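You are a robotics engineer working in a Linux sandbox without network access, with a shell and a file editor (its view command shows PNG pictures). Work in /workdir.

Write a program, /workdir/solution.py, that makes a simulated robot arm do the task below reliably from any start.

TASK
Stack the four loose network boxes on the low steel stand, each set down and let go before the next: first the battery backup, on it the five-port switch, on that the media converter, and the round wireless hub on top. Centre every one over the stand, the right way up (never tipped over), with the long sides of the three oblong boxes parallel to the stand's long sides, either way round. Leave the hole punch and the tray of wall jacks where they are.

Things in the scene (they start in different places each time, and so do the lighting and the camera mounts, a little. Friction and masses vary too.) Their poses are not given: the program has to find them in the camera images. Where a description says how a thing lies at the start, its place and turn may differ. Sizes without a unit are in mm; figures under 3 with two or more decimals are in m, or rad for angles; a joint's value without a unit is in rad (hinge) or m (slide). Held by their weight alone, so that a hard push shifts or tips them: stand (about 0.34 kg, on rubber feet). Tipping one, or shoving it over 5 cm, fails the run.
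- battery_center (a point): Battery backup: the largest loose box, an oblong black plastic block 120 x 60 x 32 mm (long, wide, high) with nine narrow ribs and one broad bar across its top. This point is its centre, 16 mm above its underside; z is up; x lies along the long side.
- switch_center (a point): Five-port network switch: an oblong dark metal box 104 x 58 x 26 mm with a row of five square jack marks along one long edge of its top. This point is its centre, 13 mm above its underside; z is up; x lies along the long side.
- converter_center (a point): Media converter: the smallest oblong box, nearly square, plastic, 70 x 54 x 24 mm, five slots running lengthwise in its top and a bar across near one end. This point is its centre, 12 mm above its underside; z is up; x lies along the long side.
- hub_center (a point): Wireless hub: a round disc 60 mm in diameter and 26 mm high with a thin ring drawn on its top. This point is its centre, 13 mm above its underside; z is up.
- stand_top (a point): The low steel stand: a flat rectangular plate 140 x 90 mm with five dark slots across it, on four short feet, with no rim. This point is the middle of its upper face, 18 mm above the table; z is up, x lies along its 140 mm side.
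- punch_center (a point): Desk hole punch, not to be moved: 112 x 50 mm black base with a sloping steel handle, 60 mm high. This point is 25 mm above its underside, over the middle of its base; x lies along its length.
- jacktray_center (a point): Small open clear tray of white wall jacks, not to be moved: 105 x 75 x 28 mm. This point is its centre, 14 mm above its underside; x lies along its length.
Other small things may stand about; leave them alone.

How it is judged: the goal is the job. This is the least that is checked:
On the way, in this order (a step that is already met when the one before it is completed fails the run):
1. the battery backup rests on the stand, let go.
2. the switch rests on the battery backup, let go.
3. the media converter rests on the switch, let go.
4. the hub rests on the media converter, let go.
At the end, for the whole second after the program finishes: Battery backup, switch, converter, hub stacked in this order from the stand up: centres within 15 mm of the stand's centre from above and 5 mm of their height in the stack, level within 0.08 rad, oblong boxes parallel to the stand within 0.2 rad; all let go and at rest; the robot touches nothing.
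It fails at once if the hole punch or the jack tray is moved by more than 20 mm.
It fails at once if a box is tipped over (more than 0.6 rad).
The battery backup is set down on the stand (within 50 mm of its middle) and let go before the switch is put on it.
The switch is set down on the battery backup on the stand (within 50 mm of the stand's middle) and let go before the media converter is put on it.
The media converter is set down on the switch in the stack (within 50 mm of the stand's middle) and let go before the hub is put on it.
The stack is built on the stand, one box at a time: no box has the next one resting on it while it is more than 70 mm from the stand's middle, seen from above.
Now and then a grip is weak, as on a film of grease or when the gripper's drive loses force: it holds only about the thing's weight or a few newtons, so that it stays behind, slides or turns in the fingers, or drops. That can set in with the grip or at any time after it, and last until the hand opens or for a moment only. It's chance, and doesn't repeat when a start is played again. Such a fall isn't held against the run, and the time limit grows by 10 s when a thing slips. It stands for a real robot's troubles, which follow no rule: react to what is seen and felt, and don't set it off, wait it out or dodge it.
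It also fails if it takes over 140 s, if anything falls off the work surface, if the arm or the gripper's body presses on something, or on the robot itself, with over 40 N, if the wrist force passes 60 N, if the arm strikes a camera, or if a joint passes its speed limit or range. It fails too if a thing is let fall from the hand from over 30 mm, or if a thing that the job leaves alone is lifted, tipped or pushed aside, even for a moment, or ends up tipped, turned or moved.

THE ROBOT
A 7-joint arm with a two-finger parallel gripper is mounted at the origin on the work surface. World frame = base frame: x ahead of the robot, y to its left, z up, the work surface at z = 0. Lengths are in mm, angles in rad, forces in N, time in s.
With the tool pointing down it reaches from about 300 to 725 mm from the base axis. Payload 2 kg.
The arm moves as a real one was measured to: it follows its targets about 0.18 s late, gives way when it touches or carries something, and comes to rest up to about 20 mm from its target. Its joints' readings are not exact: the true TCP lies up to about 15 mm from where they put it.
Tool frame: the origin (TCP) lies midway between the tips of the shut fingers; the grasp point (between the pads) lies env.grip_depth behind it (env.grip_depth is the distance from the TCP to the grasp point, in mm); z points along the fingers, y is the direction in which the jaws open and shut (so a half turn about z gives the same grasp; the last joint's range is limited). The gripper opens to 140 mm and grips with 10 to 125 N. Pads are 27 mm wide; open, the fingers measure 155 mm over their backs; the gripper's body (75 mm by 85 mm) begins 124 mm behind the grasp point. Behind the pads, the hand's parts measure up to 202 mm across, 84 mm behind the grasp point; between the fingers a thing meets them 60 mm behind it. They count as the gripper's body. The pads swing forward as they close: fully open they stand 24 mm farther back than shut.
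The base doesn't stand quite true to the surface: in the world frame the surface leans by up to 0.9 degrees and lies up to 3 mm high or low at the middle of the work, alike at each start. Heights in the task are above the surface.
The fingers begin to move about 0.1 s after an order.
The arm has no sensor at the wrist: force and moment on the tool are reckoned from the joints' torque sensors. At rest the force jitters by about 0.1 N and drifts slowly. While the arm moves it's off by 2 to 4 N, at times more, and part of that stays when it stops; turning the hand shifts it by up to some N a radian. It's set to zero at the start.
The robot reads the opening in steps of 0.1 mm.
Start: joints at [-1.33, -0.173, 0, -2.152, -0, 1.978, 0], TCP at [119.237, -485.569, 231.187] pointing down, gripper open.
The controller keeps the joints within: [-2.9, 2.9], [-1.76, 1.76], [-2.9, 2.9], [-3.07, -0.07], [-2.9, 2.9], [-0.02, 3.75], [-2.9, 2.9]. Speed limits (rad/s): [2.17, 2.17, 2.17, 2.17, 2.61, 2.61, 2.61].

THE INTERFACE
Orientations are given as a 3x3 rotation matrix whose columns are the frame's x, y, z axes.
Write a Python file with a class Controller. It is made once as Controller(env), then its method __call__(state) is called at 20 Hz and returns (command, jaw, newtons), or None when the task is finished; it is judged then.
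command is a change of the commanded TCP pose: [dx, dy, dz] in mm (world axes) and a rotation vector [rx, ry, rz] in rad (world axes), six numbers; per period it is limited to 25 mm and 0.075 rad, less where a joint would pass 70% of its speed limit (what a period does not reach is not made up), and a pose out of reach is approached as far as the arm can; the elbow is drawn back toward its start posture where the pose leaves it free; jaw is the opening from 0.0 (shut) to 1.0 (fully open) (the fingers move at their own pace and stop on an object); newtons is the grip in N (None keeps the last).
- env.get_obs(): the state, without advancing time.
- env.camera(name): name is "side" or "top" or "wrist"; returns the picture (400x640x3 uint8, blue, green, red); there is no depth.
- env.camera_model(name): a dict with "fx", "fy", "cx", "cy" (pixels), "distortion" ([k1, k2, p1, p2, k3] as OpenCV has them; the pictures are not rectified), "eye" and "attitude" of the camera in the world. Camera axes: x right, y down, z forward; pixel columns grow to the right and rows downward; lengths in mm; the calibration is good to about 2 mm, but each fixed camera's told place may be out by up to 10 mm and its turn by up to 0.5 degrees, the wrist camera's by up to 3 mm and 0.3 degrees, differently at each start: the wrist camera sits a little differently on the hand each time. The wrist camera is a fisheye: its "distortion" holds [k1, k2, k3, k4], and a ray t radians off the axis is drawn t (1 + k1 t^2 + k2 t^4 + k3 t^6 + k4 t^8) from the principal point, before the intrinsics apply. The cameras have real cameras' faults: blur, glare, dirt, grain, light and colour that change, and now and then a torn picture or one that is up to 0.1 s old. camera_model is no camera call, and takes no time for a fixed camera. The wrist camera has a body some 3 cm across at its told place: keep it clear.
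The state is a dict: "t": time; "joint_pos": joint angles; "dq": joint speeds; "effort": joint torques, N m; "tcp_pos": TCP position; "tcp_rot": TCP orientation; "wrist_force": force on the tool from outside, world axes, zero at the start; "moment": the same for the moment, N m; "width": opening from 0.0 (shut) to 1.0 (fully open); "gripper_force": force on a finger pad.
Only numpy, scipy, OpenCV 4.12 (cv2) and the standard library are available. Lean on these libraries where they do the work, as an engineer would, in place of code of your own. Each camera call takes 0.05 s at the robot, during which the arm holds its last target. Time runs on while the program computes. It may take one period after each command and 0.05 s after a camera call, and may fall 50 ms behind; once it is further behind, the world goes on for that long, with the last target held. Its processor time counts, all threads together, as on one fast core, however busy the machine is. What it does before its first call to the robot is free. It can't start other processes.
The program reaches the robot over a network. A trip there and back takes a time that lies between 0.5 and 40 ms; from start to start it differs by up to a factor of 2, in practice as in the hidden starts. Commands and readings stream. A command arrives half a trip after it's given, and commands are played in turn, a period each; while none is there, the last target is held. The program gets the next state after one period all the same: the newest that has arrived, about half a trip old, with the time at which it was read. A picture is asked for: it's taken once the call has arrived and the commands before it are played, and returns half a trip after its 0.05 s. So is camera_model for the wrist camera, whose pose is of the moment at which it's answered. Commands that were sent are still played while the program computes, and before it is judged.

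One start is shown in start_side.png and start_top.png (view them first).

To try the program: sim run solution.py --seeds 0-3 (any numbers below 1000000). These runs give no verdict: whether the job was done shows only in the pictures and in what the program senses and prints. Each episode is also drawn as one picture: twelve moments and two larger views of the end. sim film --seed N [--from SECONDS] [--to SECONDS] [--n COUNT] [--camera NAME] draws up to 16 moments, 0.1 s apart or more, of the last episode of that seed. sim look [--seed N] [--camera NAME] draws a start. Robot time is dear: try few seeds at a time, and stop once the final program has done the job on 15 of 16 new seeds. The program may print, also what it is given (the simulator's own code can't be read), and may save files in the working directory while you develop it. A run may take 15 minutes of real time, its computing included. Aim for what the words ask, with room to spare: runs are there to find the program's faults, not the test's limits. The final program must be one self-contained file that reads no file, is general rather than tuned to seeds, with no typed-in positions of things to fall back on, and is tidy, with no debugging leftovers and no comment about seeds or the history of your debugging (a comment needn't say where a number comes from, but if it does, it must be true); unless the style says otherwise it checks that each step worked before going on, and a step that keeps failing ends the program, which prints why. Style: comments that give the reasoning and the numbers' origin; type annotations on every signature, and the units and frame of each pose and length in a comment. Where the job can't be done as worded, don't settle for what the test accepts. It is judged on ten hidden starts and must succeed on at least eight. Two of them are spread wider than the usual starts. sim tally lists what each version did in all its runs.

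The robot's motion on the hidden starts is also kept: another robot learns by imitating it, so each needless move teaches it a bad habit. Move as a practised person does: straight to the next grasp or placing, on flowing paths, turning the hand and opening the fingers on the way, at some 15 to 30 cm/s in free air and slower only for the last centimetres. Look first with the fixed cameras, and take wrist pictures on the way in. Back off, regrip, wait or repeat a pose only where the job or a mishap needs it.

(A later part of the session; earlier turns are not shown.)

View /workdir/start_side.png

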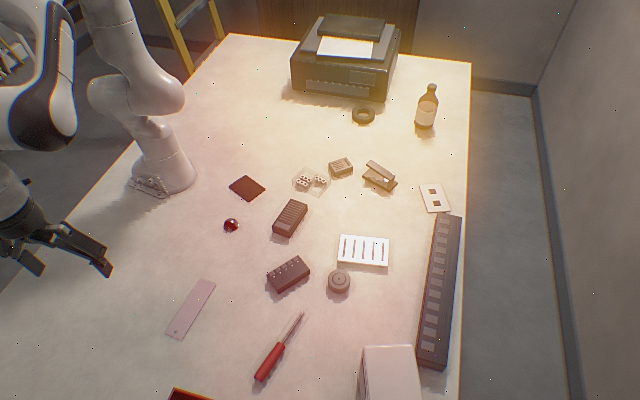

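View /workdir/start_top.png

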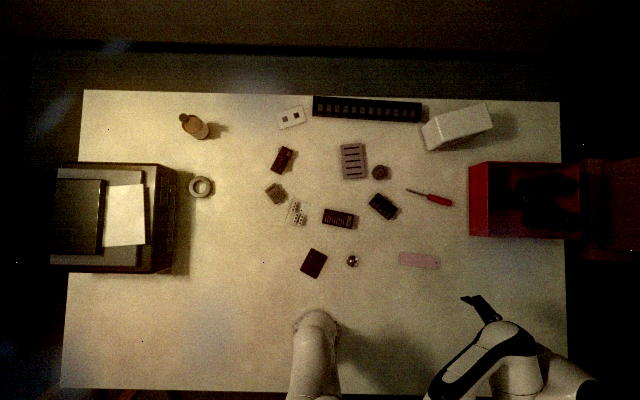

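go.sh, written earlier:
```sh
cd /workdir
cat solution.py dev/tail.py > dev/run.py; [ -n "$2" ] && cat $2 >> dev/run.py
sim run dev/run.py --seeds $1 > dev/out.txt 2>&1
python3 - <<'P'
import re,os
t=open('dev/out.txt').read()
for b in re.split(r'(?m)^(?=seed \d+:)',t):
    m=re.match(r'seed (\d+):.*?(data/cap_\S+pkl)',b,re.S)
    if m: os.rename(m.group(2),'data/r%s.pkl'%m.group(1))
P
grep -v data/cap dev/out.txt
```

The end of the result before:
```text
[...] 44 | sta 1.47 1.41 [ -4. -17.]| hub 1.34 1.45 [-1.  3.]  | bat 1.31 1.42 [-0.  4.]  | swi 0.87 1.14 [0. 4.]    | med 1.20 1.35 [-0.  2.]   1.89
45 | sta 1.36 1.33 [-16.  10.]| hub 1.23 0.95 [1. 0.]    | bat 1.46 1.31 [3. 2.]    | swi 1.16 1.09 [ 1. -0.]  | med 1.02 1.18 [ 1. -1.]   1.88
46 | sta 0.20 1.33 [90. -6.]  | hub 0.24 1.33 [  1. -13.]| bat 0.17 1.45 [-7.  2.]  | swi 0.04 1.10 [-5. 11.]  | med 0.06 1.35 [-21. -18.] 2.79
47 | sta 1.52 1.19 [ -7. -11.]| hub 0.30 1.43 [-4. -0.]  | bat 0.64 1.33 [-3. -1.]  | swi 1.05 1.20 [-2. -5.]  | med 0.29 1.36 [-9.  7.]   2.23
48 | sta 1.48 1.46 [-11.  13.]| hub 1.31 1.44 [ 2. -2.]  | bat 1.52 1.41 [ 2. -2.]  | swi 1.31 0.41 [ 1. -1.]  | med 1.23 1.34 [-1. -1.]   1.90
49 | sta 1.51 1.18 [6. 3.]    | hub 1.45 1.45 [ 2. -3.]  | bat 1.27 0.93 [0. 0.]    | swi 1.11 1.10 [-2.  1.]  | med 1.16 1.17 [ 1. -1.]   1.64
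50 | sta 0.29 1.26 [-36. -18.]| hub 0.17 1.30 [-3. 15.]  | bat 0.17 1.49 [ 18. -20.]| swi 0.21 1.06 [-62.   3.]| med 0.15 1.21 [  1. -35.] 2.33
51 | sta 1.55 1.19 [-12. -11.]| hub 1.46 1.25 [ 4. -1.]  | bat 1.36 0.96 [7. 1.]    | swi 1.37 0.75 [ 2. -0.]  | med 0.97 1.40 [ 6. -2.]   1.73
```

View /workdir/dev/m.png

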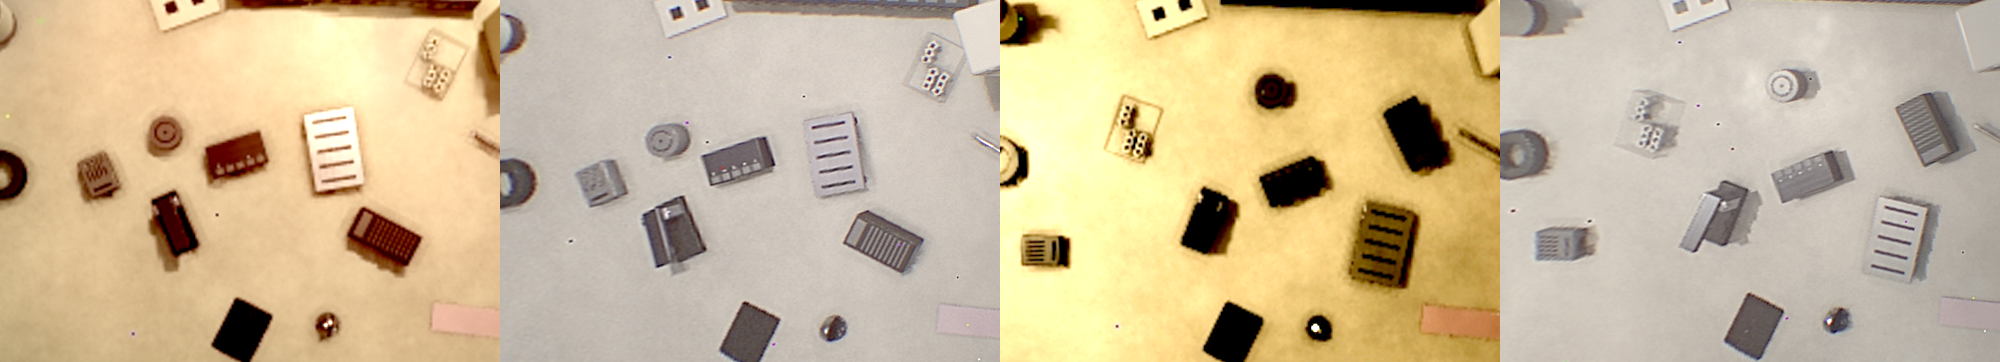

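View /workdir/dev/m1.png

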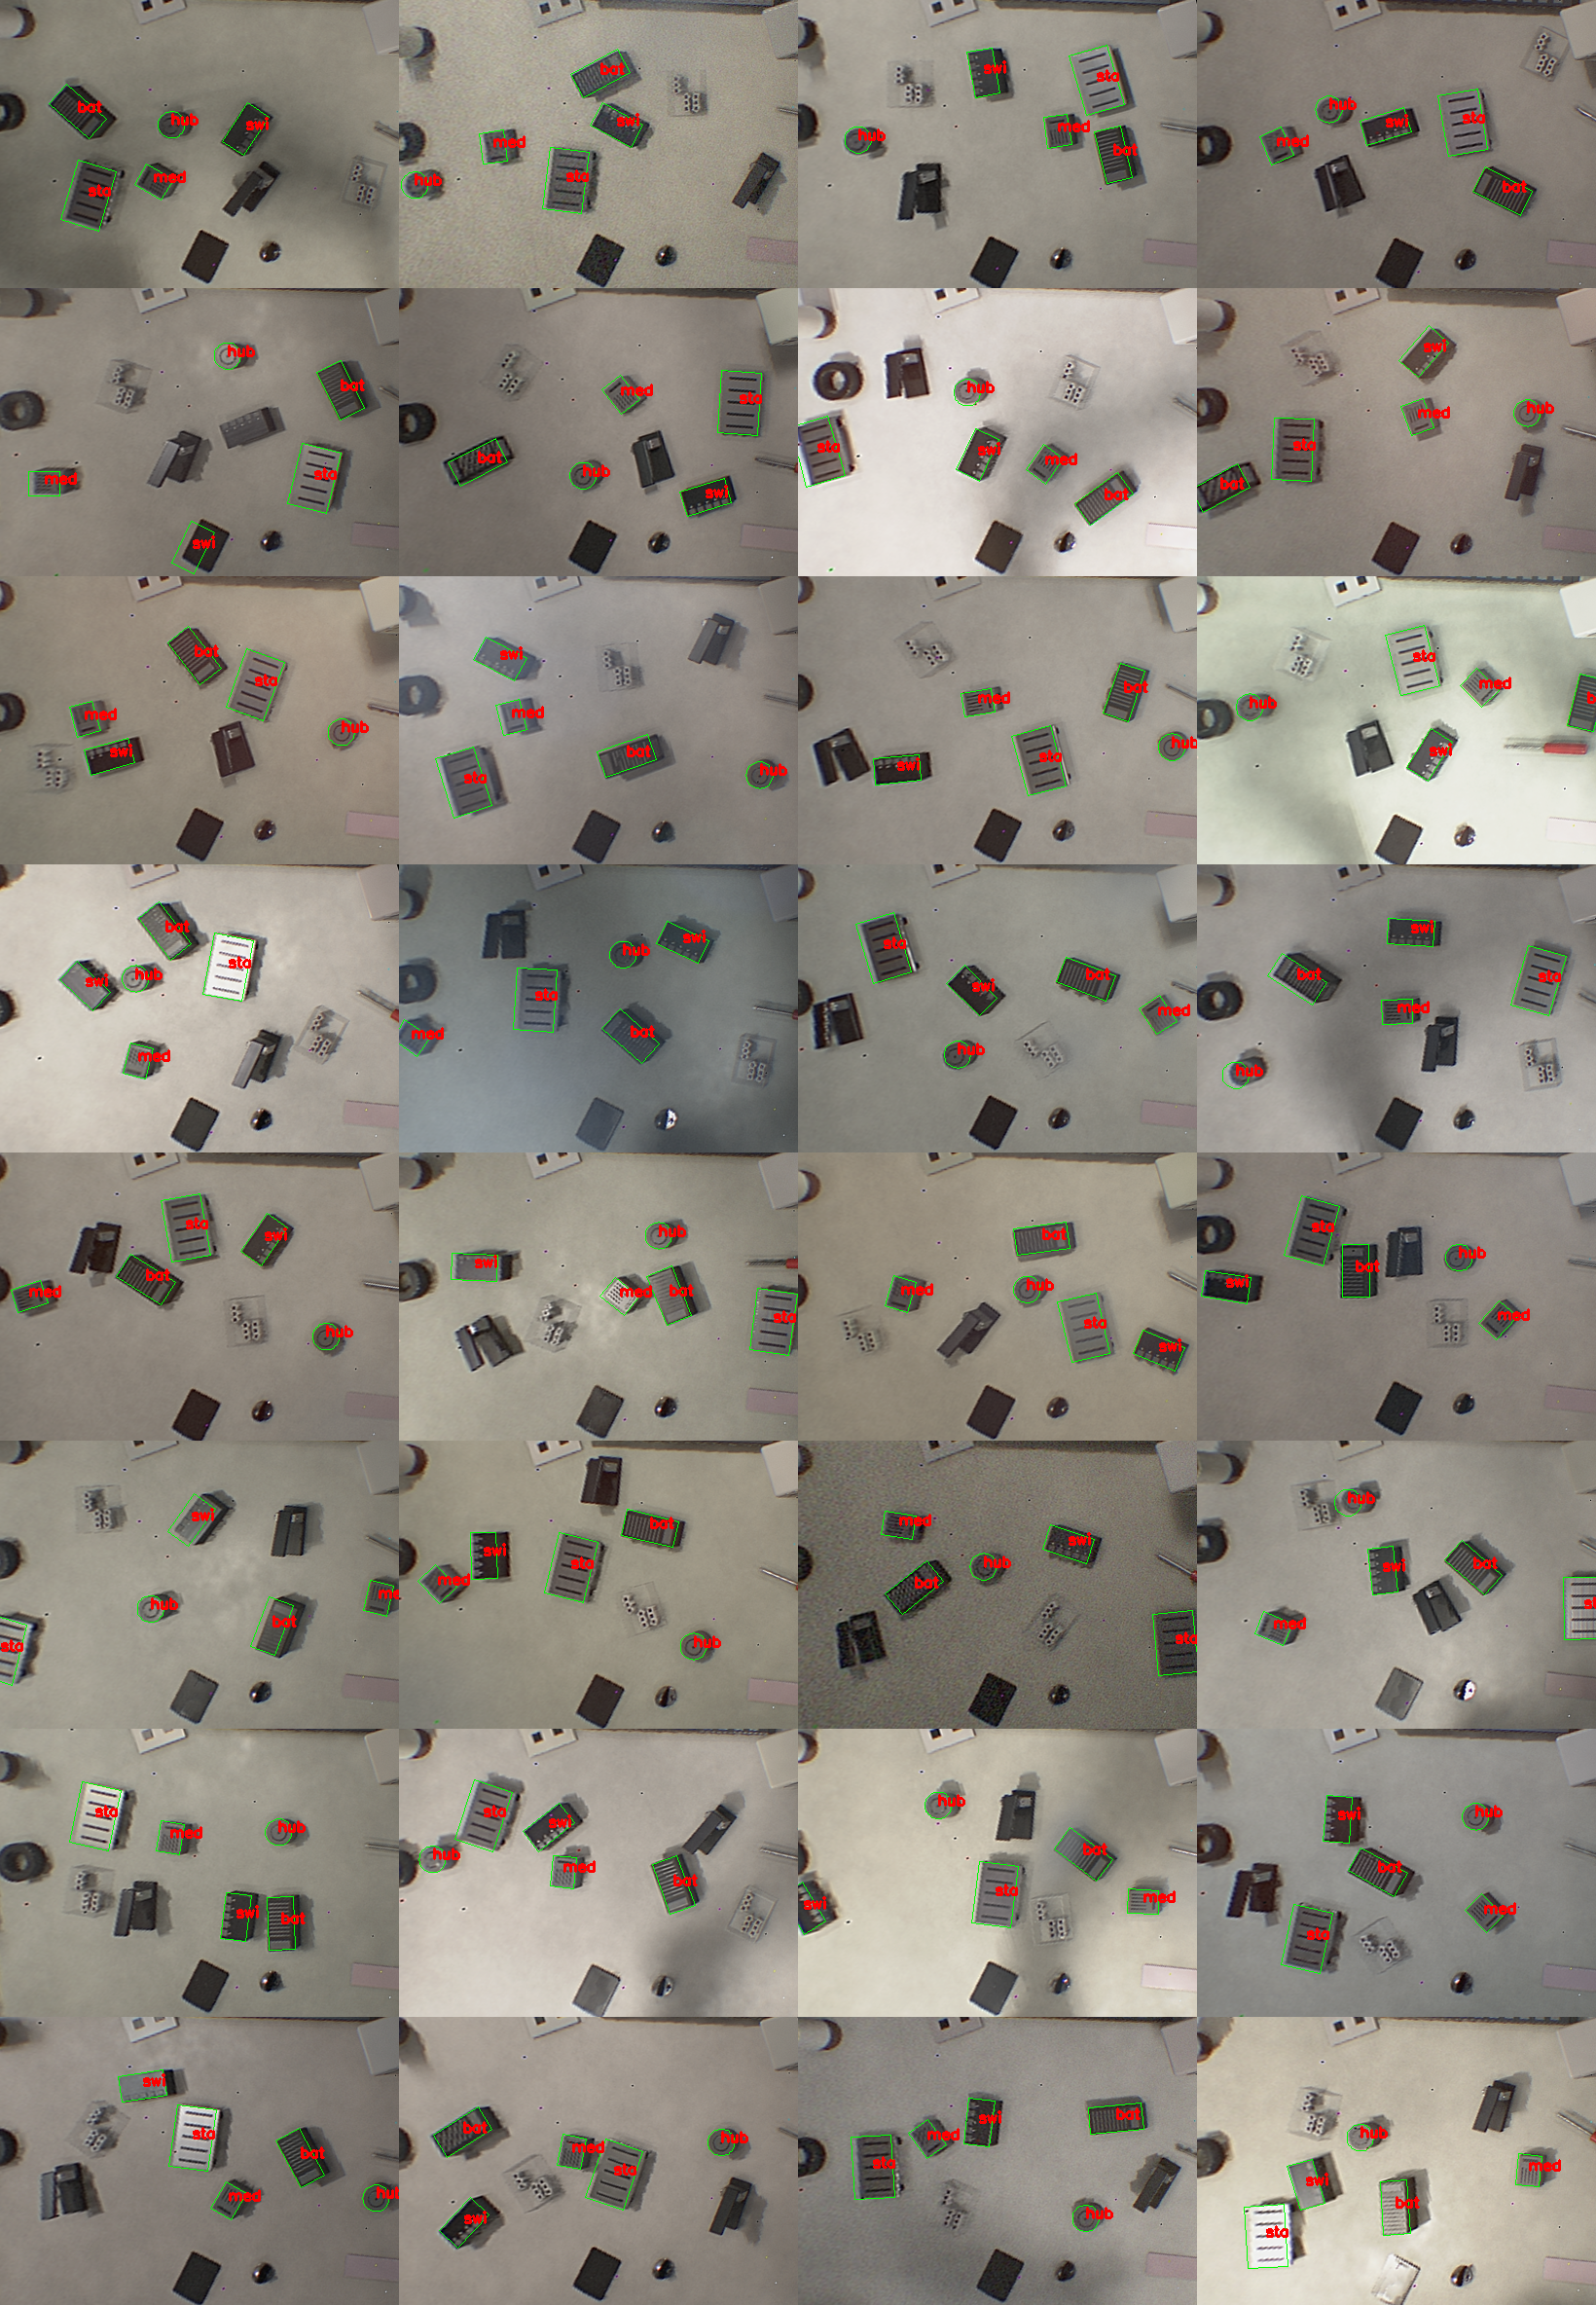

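```bash
cd /workdir && sed -n 1,520p solution.py
```

```bash
cd /workdir && sed -n 520,1100p solution.py
```

```bash
cd /workdir && cat dev/go.sh dev/tail.py dev/t4.py dev/b3.py dev/show.py dev/truth.py; ls data | head -100; sim tally
```

```text
"""Stacks the battery backup, the switch, the media converter and the hub on the steel stand.

The fixed cameras find all five things by the marks on their tops. The wrist camera measures
each again on the way in. Its measurements share the error of the joint readings, so that error
drops out when the hand goes there. Boxes are set down by touch, and looked at once let go.

Lengths are in mm, angles in rad, forces in N, times in s. Frames:
  world  the robot's base, z up.
  thing  at the middle of a thing's top face, x along its length, z up.
  tool   at the TCP, z along the fingers, y along the jaws' travel.
  hand   the tool frame turned over about x, so that z is up when the fingers point down.
"""
from __future__ import annotations

from copy import copy
from dataclasses import dataclass
from typing import Any, Generator, Iterable, Optional, Sequence

import cv2
import numpy as np
from scipy.spatial.transform import Rotation

cv2.setNumThreads(1)  # the time of all threads counts together, so more of them gain nothing

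Array = np.ndarray
Command = tuple[Array, float, float]  # change of pose (mm and rad, world), jaw (0 to 1), grip (N)
Steps = Generator[Command, None, Any]  # a part of the job: yields one command each period


# ------------------------------------------------------------------ geometry

@dataclass
class Pose:
    """A frame within a parent frame."""
    pos: Array  # its origin: mm, parent frame
    rot: Array  # its axes as columns, parent frame

    def __matmul__(self, other: Pose) -> Pose:
        return Pose(self.apply(other.pos), self.rot @ other.rot)

    def apply(self, points: Array) -> Array:
        """Takes points (mm) from this frame into the parent frame."""
        return points @ self.rot.T + self.pos

    def inverse(self) -> Pose:
        return Pose(-self.pos @ self.rot, self.rot.T)

    @property
    def yaw(self) -> float:
        """Heading (rad) of the x axis about the parent's z axis."""
        return float(np.arctan2(self.rot[1, 0], self.rot[0, 0]))

    @property
    def pitch(self) -> float:
        """Lean (rad) of the z axis about the parent's y axis."""
        return float(np.arctan2(self.rot[0, 2], self.rot[2, 2]))

    @property
    def tilt(self) -> float:
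        """Angle (rad) between the z axis and the parent's."""
        return float(np.arccos(np.clip(self.rot[2, 2], -1.0, 1.0)))


def turn(vector: Sequence[float]) -> Array:
    """The rotation matrix of a rotation vector (rad)."""
    return cv2.Rodrigues(np.asarray(vector, float))[0]


def level(pos: Sequence[float], yaw: float) -> Pose:
    """An upright pose at pos (mm, parent frame) with the heading yaw (rad)."""
    return Pose(np.array(pos, float), turn([0, 0, yaw]))


def pitched(angle: float) -> Pose:
    """A pure turn (rad) about y, which in the hand frame is the only way a held box can swing."""
    return Pose(np.zeros(3), turn([0, angle, 0]))


FLIP = Pose(np.zeros(3), np.diag([1.0, -1.0, -1.0]))  # tool frame to hand frame, and back


def difference(a: Pose, b: Pose) -> Array:
    """From pose b to pose a: a shift (mm) and a rotation vector (rad), in their parent's axes."""
    return np.r_[a.pos - b.pos, Rotation.from_matrix(a.rot @ b.rot.T).as_rotvec()]


def shifted(pose: Pose, change: Array) -> Pose:
    """The pose after a change as `difference` gives it (mm and rad, parent's axes)."""
    return Pose(pose.pos + change[:3], turn(change[3:]) @ pose.rot)


def between(track: Sequence[tuple[float, Pose]], t: float) -> Pose:
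    """The pose (mm, world) at time t (s) along a list of timed poses."""
    for (t0, a), (t1, b) in zip(track[-2::-1], track[::-1]):
        if t0 <= t and t0 < t1:
            return shifted(a, difference(b, a) * min((t - t0) / (t1 - t0), 1.0))
    return track[0][1]


def wrap(angle: float, period: float = 2 * np.pi) -> float:
    """The smallest of the angles (rad) that differ from this one by whole periods."""
    return (angle + period / 2) % period - period / 2


def apart(a: Array, b: Array) -> float:
    """The distance (mm) between two points of one frame, seen from above."""
    return float(np.hypot(a[0] - b[0], a[1] - b[1]))


def closest(start: Array, end: Array, point: Array) -> Array:
    """The point of a line segment nearest to a given point; all xy in mm, world."""
    along = end - start
    return start + along * np.clip((point - start) @ along / (along @ along + 1e-9), 0, 1)


def rectangle(x: float, y: float, length: float, width: float) -> Array:
    """The corners of a rectangle about (x, y), its length along x; mm, thing frame."""
    return np.array([[1, 1], [-1, 1], [-1, -1], [1, -1]]) * [length / 2, width / 2] + [x, y]


def circle(x: float, y: float, radius: float) -> Array:
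    """A polygon that stands for a circle about (x, y); mm, thing frame."""
    angles = np.linspace(0, 2 * np.pi, 40, endpoint=False)
    return np.c_[np.cos(angles), np.sin(angles)] * radius + [x, y]


def hull(*polygons: Array) -> Array:
    """The convex polygon round all the given ones, in their unit and frame."""
    return cv2.convexHull(np.concatenate(polygons).astype(np.float32))[:, 0]


# ------------------------------------------------------------------ the things

@dataclass(eq=False)
class Shape:
    """How a thing looks; lengths in mm, thing frame."""
    name: str
    length: float
    width: float
    height: float
    bevel: float                      # how much its rounded edges take off the look of each side
    wall: float                       # how far its sides reach down from the top
    shade: float                      # its usual brightness against the table; -1 is much darker
    yaw_period: float                 # the turn (rad) after which it looks the same; 0 for a disc
    marks: list[tuple[Array, float]]  # polygons on its top, and their brightness against the top
    row_step: tuple[float, float] = (0.0, 0.0)    # from one mark of its row of like marks to the next
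    row_middle: tuple[float, float] = (0.0, 0.0)  # the middle of that row

    def outline(self, margin: float = 0.0) -> Array:
        """The edge of the top face, grown by a margin; mm, thing frame."""
        if self.yaw_period:
            return rectangle(0, 0, self.length + 2 * margin, self.width + 2 * margin)
        return circle(0, 0, self.width / 2 + margin)

    def corners(self, pose: Pose) -> Array:
        """The corners of the whole body (mm), in the frame in which its pose is given."""
        edge = self.outline()
        return pose.apply(np.concatenate([np.c_[edge, np.full(len(edge), z)] for z in (0, -self.height)]))

    def lower_edge(self, eye: Array) -> Array:
        """Where an eye sees the foot of the sides, in the plane of the top; mm, thing frame."""
        return eye[:2] + (self.outline(-self.bevel) - eye[:2]) * eye[2] / (eye[2] + self.wall)


# Outer sizes are the task's. The marks were measured in wrist pictures, and their scale, from
# which the camera tells distance, was checked by touching the tops with the fingertips.
BATTERY = Shape("battery backup", 120, 60, 32, 1.3, 32, -1.0, 2 * np.pi,
                [(rectangle(-47.7 + 9 * i, 0, 4.8, 46), 0.5) for i in range(9)]
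                + [(rectangle(44.9, 0, 17.7, 46), 0.5)], (9, 0), (-11.7, 0))
SWITCH = Shape("switch", 104, 58, 26, 1.2, 26, -1.0, 2 * np.pi,
               [(rectangle(19 * i, 20.7, 13.8, 11.5), 0.5) for i in range(-2, 3)]
               + [(circle(19 * i, 10, 2.8), 1.0) for i in range(-2, 3)], (19, 0))
CONVERTER = Shape("media converter", 70, 54, 24, 2.0, 24, -0.7, 2 * np.pi,
                  [(rectangle(-10.8, 8 * i, 33.2, 3), -0.8) for i in range(-2, 3)]
                  + [(rectangle(22.8, 0, 5.6, 33.5), -1.0)], (0, 8), (-10.8, 0))
HUB = Shape("hub", 60, 60, 26, 1.0, 26, -0.7, 0.0,
            [(circle(0, 0, 18.7), -1.0), (circle(0, 0, 16.7), 0.0), (circle(0, 0, 3), -1.0)])
STAND = Shape("stand", 140, 90, 18, 2.0, 4, -0.1, np.pi,
              [(rectangle(27 * i, 0, 6.2, 61), -1.0) for i in range(-2, 3)], (27, 0))
BOXES = (BATTERY, SWITCH, CONVERTER, HUB)  # from the bottom of the stack up


# ------------------------------------------------------------------ seeing

DETAIL = 4.0       # mm: about a mark's width; what is coarser is shading, soft shadow or glare
SEARCH_STEP = 2.0  # mm: four samples to each of the finest marks
# The area searched (mm, world): the table ahead of the arm, to a little beyond its reach.
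WORK_CENTRE = (520.0, 0.0)
WORK_REACH = (270.0, 560.0)
# Match scores. The right thing scores 1.1 to 1.7 in a fair picture, bare table about 0.2, and
# another box up to about 0.9.
CONFIRMED = 0.8   # enough where the thing was expected anyway
RECOGNISED = 1.0  # enough where it was not
CLEAR = 1.3       # so good that no other place needs trying


class View:
    """A picture with the lens and the pose (mm, world) of the camera that took it."""

    def __init__(self, picture: Array, lens: dict[str, Any], pose: Optional[Pose] = None) -> None:
        grey = picture.astype(np.float32).mean(axis=2)
        # A dead or hot pixel differs from all its neighbours; a pixel of a thin mark does not.
        ring = np.ones((3, 3), np.uint8)
        ring[1, 1] = 0
        speck = (grey > cv2.dilate(grey, ring) + 25) | (grey < cv2.erode(grey, ring) - 25)
        # In the log, contrast is the same in light and shade; the offset tames the grain in black.
        self.image = np.log(np.where(speck, cv2.medianBlur(grey, 3), grey) + 12.0)
        self.clear = np.ones(grey.shape, np.float32)  # 0 where the hand hides the scene
        self.lens = lens
        self.pose = pose or Pose(np.array(lens["eye"], float), np.array(lens["attitude"], float))
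        self.fisheye = len(lens["distortion"]) == 4

    def project(self, points: Array) -> Array:
        """The pixels of points (mm, world). Written out because OpenCV's projections also
        work out Jacobians, which whole grids of points leave no time for."""
        local = ((points - self.pose.pos) @ self.pose.rot).astype(np.float32)
        x, y, z = local[..., 0], local[..., 1], local[..., 2]
        k = [float(c) for c in self.lens["distortion"]]
        if self.fisheye:
            radius = np.sqrt(x * x + y * y) + 1e-6
            t = np.arctan2(radius, z)
            s = t * t
            gain = t * (1 + s * (k[0] + s * (k[1] + s * (k[2] + s * k[3])))) / radius
            u, v = x * gain, y * gain
        else:
            x, y = x / z, y / z
            s = x * x + y * y
            gain = 1 + s * (k[0] + s * (k[1] + s * k[4]))
            u = x * gain + 2 * k[2] * x * y + k[3] * (s + 2 * x * x)
            v = y * gain + 2 * k[3] * x * y + k[2] * (s + 2 * y * y)
        return np.stack([u * self.lens["fx"] + self.lens["cx"],
                         v * self.lens["fy"] + self.lens["cy"]], axis=-1).astype(np.float32)

    def sample(self, points: Array) -> tuple[Array, Array]:
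        """The log brightness at a grid of points (mm, world), and which of them are in view."""
        pixels = self.project(points)
        return (cv2.remap(self.image, pixels, None, cv2.INTER_CUBIC, borderMode=cv2.BORDER_REPLICATE),
                cv2.remap(self.clear, pixels, None, cv2.INTER_NEAREST))

    def pixel_size(self, point: Array) -> float:
        """How many mm a pixel covers at a point (mm, world)."""
        return float(np.linalg.norm(point - self.pose.pos) / self.lens["fx"])


class Grid:
    """Points `step` apart in the xy plane of some frame, centred on its origin; all in mm."""

    def __init__(self, half_x: float, half_y: float, step: float) -> None:
        self.step = step
        self.half = np.ceil(np.array([half_x, half_y]) / step).astype(int)
        self.x, self.y = np.meshgrid(*[np.arange(-n, n + 1, dtype=np.float32) * step for n in self.half])
        self.points = np.stack([self.x, self.y, 0 * self.x], axis=-1)

    def draw(self, polygons: Iterable[tuple[Array, float]]) -> Array:
        """Paints convex polygons (mm, grid's frame) with their values, oversampled for true edges."""
        fine = 6
        canvas = np.zeros(np.array(self.x.shape) * fine, np.float32)
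        for corners, value in polygons:
            cells = (corners / self.step + self.half + 0.5) * fine - 0.5
            cv2.fillConvexPoly(canvas, np.round(cells * 16).astype(np.int32), value, shift=4)
        return cv2.resize(canvas, self.x.shape[::-1], interpolation=cv2.INTER_AREA)

    def blur(self, image: Array, sigma: float) -> Array:
        """Gaussian blur; sigma in mm."""
        return cv2.GaussianBlur(image, (0, 0), sigma / self.step, borderType=cv2.BORDER_REPLICATE)

    def detail(self, image: Array, sigma: float) -> Array:
        """The part of an image that is coarser than sigma (mm) and finer than DETAIL."""
        smooth = self.blur(image, sigma)
        return smooth - self.blur(smooth, DETAIL)


def stamp(chart: Array, centre: Sequence[float], outline: Array, pose: Pose, value: float) -> None:
    """Paints an outline (mm, thing frame) at its pose (mm, world) onto a chart that has
    cells of SEARCH_STEP and is centred on `centre` (mm, world)."""
    cells = (outline @ pose.rot[:2, :2].T + pose.pos[:2] - centre[:2]) / SEARCH_STEP
    cv2.fillConvexPoly(chart, np.int32(cells + np.array(chart.shape[::-1]) // 2), value)


@dataclass
class Match:
    """A thing as fitted in one picture."""
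    pose: Pose    # mm, world
    fit: float    # the share of the picture's detail that the model explains, 0 to 1
    marks: float  # the correlation of the marks alone, -1 to 1
    seen: float   # the share of the thing that was in view
    gain: float   # the amount of detail explained; unlike a share, it counts what a fit leaves out

    @property
    def score(self) -> float:
        return (self.fit + self.marks) * min(1.0, self.seen / 0.4)  # a sliver fits anything


def correlate(view: View, shape: Shape, centre: Pose, reach: Sequence[float], yaws: Array) -> Array:
    """Normalised correlation with a thing's top, indexed [yaw, y, x]. Places are SEARCH_STEP
    apart, out to +-reach (mm), and yaws in rad, both in the frame `centre` (mm, world)."""
    radius = np.hypot(shape.length, shape.width) / 2 + 5
    small = Grid(radius, radius, SEARCH_STEP)
    area = Grid(reach[0] + radius, reach[1] + radius, SEARCH_STEP)
    image, clear = view.sample(centre.apply(area.points))
    image = area.detail(image, 1.2) * clear
    # Evening out the contrast, down to the level of grain, lets faint marks count beside a hard edge.
    image /= np.sqrt(area.blur(image * image, DETAIL) + 0.012 ** 2)
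    eye = centre.inverse().apply(view.pose.pos)
    sharpness = np.hypot(1.2, 0.6 * view.pixel_size(centre.pos))
    marks, face = small.draw(shape.marks), small.draw([(shape.outline(4.0), 1.0)])
    scores, energies = [], {}
    for yaw in yaws:
        rot = turn([0, 0, yaw])
        spin = cv2.getRotationMatrix2D(tuple(map(float, small.half)), -np.degrees(yaw), 1.0)
        # The sides are drawn like the top: the edge between them may be of any contrast.
        body = hull(shape.outline(-shape.bevel), shape.lower_edge(eye @ rot)) @ rot[:2, :2].T
        look = small.detail(cv2.warpAffine(marks, spin, marks.shape) + small.draw([(body, shape.shade)]), sharpness)
        window = cv2.warpAffine(face, spin, face.shape)
        look *= window / np.sqrt(small.blur(look * look, DETAIL) + 0.02 ** 2)
        key = round(np.degrees(yaw)) % 180  # the window is the same after a half turn
        if key not in energies:
            energies[key] = np.sqrt(cv2.matchTemplate(image * image, window, cv2.TM_CCORR) + 0.05 * window.sum())
        scores.append(cv2.matchTemplate(image, look / np.linalg.norm(look), cv2.TM_CCORR) / energies[key])
    return np.array(scores)


def peaks(scores: Array, centre: Pose, yaws: Array, count: int, spacing: float) -> list[Pose]:
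    """The best poses (mm, world) in a result of `correlate`, at least `spacing` mm apart."""
    best = scores.max(axis=0)
    poses = []
    for _ in range(count):
        column, row = cv2.minMaxLoc(best)[3]
        offset = (np.array([column, row]) - np.array(best.shape[::-1]) // 2) * SEARCH_STEP
        poses.append(centre @ level([*offset, 0.0], yaws[scores[:, row, column].argmax()]))
        cv2.circle(best, (column, row), int(spacing / SEARCH_STEP), -9.0, -1)
    return poses


def solve(design: Array, data: Array, weight: Array) -> Array:
    """Weighted least squares, slightly damped because a column may be empty."""
    weighted = (design.T * weight).astype(float)
    return np.linalg.solve(weighted @ design + 1e-3 * np.eye(design.shape[1]), weighted @ data)


def refine(view: View, shape: Shape, pose: Pose, may_lean: bool = False, rounds: int = 4) -> Match:
    """Fits a thing's pose (mm, world) to a picture, from a start within some 3 mm of it.

    The picture, resampled in the plane of the top, is taken as a sum of layers (marks, top,
    visible sides) of unknown brightness, so that glare and colour do not matter. Robust
    Gauss-Newton steps move the pose. Only the wrist camera is near enough to tell height."""
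    pixel = view.pixel_size(pose.pos)
    eye = pose.inverse().apply(view.pose.pos)
    top, foot = shape.outline(-shape.bevel), shape.lower_edge(eye)
    grid = Grid(*(np.abs(np.r_[top, foot]).max(axis=0) + 9), float(np.clip(0.9 * pixel, 1.1, 2.0)))
    marks, face, body = grid.draw(shape.marks), grid.draw([(top, 1.0)]), grid.draw([(hull(top, foot), 1.0)])
    u, v = grid.x / shape.length, grid.y / shape.width  # brightness may slope along these
    layers = [marks, marks * u, face, face * u, face * v, body, body * u, body * v]
    if shape.yaw_period:  # the visible end is lit differently from the visible long side
        ends = [0, 3] if eye[0] > 0 else [1, 2]
        layers.append(grid.draw([(np.r_[top[ends], foot[ends[::-1]]], 1.0)]) * (1 - face))
    smoothing = 0.6 * grid.step
    lens_blur = (1.1 if view.fisheye else 0.65) * pixel  # the wrist camera is the softer one
    layers = np.array([grid.detail(layer, np.hypot(smoothing, lens_blur)) for layer in layers])
    region = grid.blur(body, 3.0) > 0.07  # the body and 4 mm round it
    basis = layers[:, region].T
    x, y = grid.x[region], grid.y[region]
    # A point that rises by 1 mm seems, in the plane, to slide this far away from the eye.
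    out_x, out_y = (x - eye[0]) / eye[2], (y - eye[1]) / eye[2]
    # How far the pose may stray from the start (mm and rad, thing frame); tiny values lock it.
    lean = 0.3 if may_lean else 1e-4
    spread = np.array([20, 20, 15 if view.fisheye else 0.01, lean, lean, 0.3 if shape.yaw_period else 1e-4])
    # Seen from near, the marks are safer than the outline, which shadows and the edges of
    # whatever lies beneath can mimic.
    trust = np.where(grid.blur(np.abs(marks), 1.5) > 0.04, 1.0, 0.1 if view.fisheye else 1.0)[region]
    moved = np.zeros(6)
    robust = np.ones(len(x), np.float32)
    for index in range(rounds + 1):
        image, clear = view.sample(pose.apply(grid.points))
        clear = (grid.blur(clear, 2.0) > 0.95)[region]
        # The square root of brightness: in the log, blur would shift edges to their dark side.
        data = grid.detail(np.exp(image / 2) / 5, smoothing)[region]
        model = np.tensordot(solve(basis, data, trust * robust * clear).astype(np.float32), layers, 1)
        residual = data - model[region]
        noise = 1.5 * np.median(np.abs(residual[clear])) + 1e-3 if clear.any() else 1.0
        robust = 1 / (1 + (residual / (2 * noise)) ** 2)  # Cauchy weights, against shadows' edges
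        if index == rounds:
            break
        dy, dx = (slope[region] for slope in np.gradient(model, grid.step))
        rise = dx * out_x + dy * out_y
        motion = -np.c_[dx, dy, rise, rise * y, -rise * x, dy * x - dx * y]
        soften = cv2.Laplacian(model, -1)[region]  # stands for more or less blur than assumed
        doubt = 4 * noise  # neighbouring samples share their noise, so each counts for less
        design = np.c_[motion, soften, basis].astype(float) / doubt
        weighted = design.T * (trust * robust * clear)
        normal = weighted @ design + np.diag(np.r_[spread ** -2.0, np.full(1 + len(layers), 1e-3)])
        pull = weighted @ data / doubt
        pull[:6] -= moved / spread ** 2
        step = np.linalg.solve(normal, pull)[:6]
        moved += step
        pose = pose @ Pose(step[:3], turn(step[3:]))
    present = np.abs(data[clear]).sum() + 1e-6
    explained = present - np.abs(residual[clear]).sum()
    # The marks' correlation with the picture inside the top, once the plain body is taken out of both.
    inner, plain = clear * (grid.blur(face, 2.0) > 0.9)[region], basis[:, 2:]
    a, b = (values - plain @ solve(plain, values, inner) for values in (data, basis[:, 0]))
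    agreement = np.sum(inner * a * b) / np.sqrt(np.sum(inner * a * a) * np.sum(inner * b * b) + 1e-9)
    return Match(pose, float(explained / present), float(agreement), float(clear.mean()),
                 float(explained * grid.step ** 2))


def best_of(matches: Iterable[Match]) -> Match:
    return max(matches, key=lambda match: match.score)


def locate(view: View, shape: Shape, guess: Pose, reach: float, may_lean: bool = False) -> Match:
    """The best fit within about `reach` mm of a guess (mm, world)."""
    yaws = np.array([-0.09, 0.0, 0.09] if shape.yaw_period else [0.0])  # half a step of `find`
    starts = peaks(correlate(view, shape, guess, (reach, reach), yaws), guess, yaws, 3, 8.0)
    matches = []
    # Other boxes' edges can mislead the correlation in a wrist view, so there the guess itself
    # and the runners-up are tried as well, until one fits beyond doubt.
    for start in [starts[0], guess, *starts[1:]] if view.fisheye else starts[:1]:
        matches.append(refine(view, shape, start, may_lean))
        if matches[-1].score > CLEAR:
            break
    return slide(view, shape, best_of(matches), may_lean)


def slide(view: View, shape: Shape, match: Match, may_lean: bool = False) -> Match:
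    """A row of like marks also matches one place further on: moves along it while the fit improves."""
    for direction in (1, -1) if any(shape.row_step) else ():
        start = match
        for _ in range(3):
            shift = level([*direction * np.array(shape.row_step), 0], 0.0)
            other = refine(view, shape, match.pose @ shift, may_lean, rounds=2)
            if other.score <= match.score:
                break
            match = other
        if match is not start:
            return refine(view, shape, match.pose, may_lean, rounds=2)
    return match


def end_for_end(view: View, shape: Shape, match: Match, margin: float) -> Match:
    """The row also matches with the box the other way round, which puts the box's middle
    elsewhere. Returns that fit if it explains `margin` times as much, or else the given one."""
    if not any(shape.row_middle):
        return match
    turned = match.pose @ level([*2 * np.array(shape.row_middle), 0], np.pi)
    other = slide(view, shape, refine(view, shape, turned))
    return other if other.gain > margin * match.gain and other.score > match.score - 0.05 else match


def support(matches: Sequence[Match]) -> float:
    """How strongly views speak for a thing. Squares let one clear view outweigh two poor ones."""
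    return float(sum(max(match.score, 0.0) ** 2 for match in matches))


def find(views: Sequence[View], shape: Shape, taken: Iterable[tuple[Shape, Pose]], slack: float = 6.0,
         around: Optional[Array] = None, reach: Sequence[float] = WORK_REACH) -> list[Match]:
    """Searches +-reach (mm) about a point (mm, world), or else the work area, leaving out the
    places of other things (mm, world). Gives a match for each view; they may differ by `slack` mm."""
    centre = level([*WORK_CENTRE, shape.height] if around is None else around, 0.0)
    # Steps of 10 degrees misplace no mark by more than its own width.
    yaws = np.radians(np.arange(0, max(round(np.degrees(shape.yaw_period)), 1), 10))
    charts = [correlate(view, shape, centre, reach, yaws) for view in views]
    free = np.ones(charts[0].shape[1:], np.float32)
    for other, pose in taken:
        stamp(free, centre.pos, other.outline(0.35 * shape.width), pose, 0.0)
    kernel = np.ones((2 * int(slack / SEARCH_STEP) + 1,) * 2, np.uint8)
    joint = sum(np.array([cv2.dilate(layer, kernel) for layer in chart]) + 0.05 * chart for chart in charts)
    guesses = peaks(joint * free, centre, yaws, 3, 30.0)
    for chart in charts:  # each view also has a say alone: the other may be blinded just there
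        guesses += peaks(chart * free, centre, yaws, 2, 30.0)
    best: list[Match] = []
    for index, guess in enumerate(guesses):
        if any(apart(guess.pos, g.pos) < slack + 4 and abs(wrap(guess.yaw - g.yaw)) < 0.2 for g in guesses[:index]):
            continue
        matches = [locate(view, shape, guess, slack + 6) for view in views]
        if not best or support(matches) > support(best):
            best = matches
        if support(best) > len(views) * 1.1 ** 2:  # as good as the right thing in every view
            break
    return [end_for_end(view, shape, match, 1.0) for view, match in zip(views, best)]


def blend(top: Match, side: Match) -> Pose:
    """One pose (mm, world) from the two fixed cameras. The side camera counts less, since at
    its slant the table's lean turns into a sideways error; a poor match does not count."""
    best = best_of((top, side))
    weights = [weight * (match is best or match.score > max(0.7 * best.score, 0.0))
               for match, weight in ((top, 2.0), (side, 1.0))]
    return level(np.average([top.pose.pos, side.pose.pos], axis=0, weights=weights), best.pose.yaw)


def chart_clutter(views: Sequence[View]) -> Array:
    """A chart of the work area, from 0 (bare table) to 1 (something stands here)."""
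    area = Grid(*WORK_REACH, SEARCH_STEP)
    evidence = []
    for view in views:
        image = view.sample(area.points + [*WORK_CENTRE, 15.0])[0]  # at half a box's height
        # The table is what fills most of a 180 mm square, which is larger than any loose thing.
        small = cv2.resize(np.uint8(np.clip(image * 45, 0, 255)), None, fx=0.25, fy=0.25)
        table = cv2.resize(cv2.medianBlur(small, 23), image.shape[::-1]).astype(np.float32) / 45
        solid = np.clip((np.abs(image - table) - 0.1) / 0.4, 0, 1)
        # The clear tray is no darker than the table. It shows as fine detail above the grain,
        # away from the solid things, whose edges make such detail too.
        fine = np.sqrt(area.blur(area.detail(image, 1.5) ** 2, 5.0))
        edges = cv2.dilate(cv2.erode(solid, np.ones((7, 7))), np.ones((23, 23))) > 0.3
        evidence.append(np.maximum(solid, np.clip((fine - 2 * np.median(fine)) / 0.025, 0, 1) * ~edges))
    # What only one camera sees here is mostly the side of something that stands elsewhere.
    return 0.8 * np.prod(evidence, axis=0) + 0.2 * np.mean(evidence, axis=0)


# ------------------------------------------------------------------ the hand

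FULL_OPENING = 140.0  # mm
PAD_WIDTH = 27.0      # mm
PAD_THICKNESS = 7.5   # mm: the open fingers measure 155 over their backs
GRIP_FORCE = 40.0     # N: several times the weight of the heaviest box


def pad_setback(opening: float) -> float:
    """How far (mm) the fingertips stand behind the TCP at an opening (mm). The pads ride on
```

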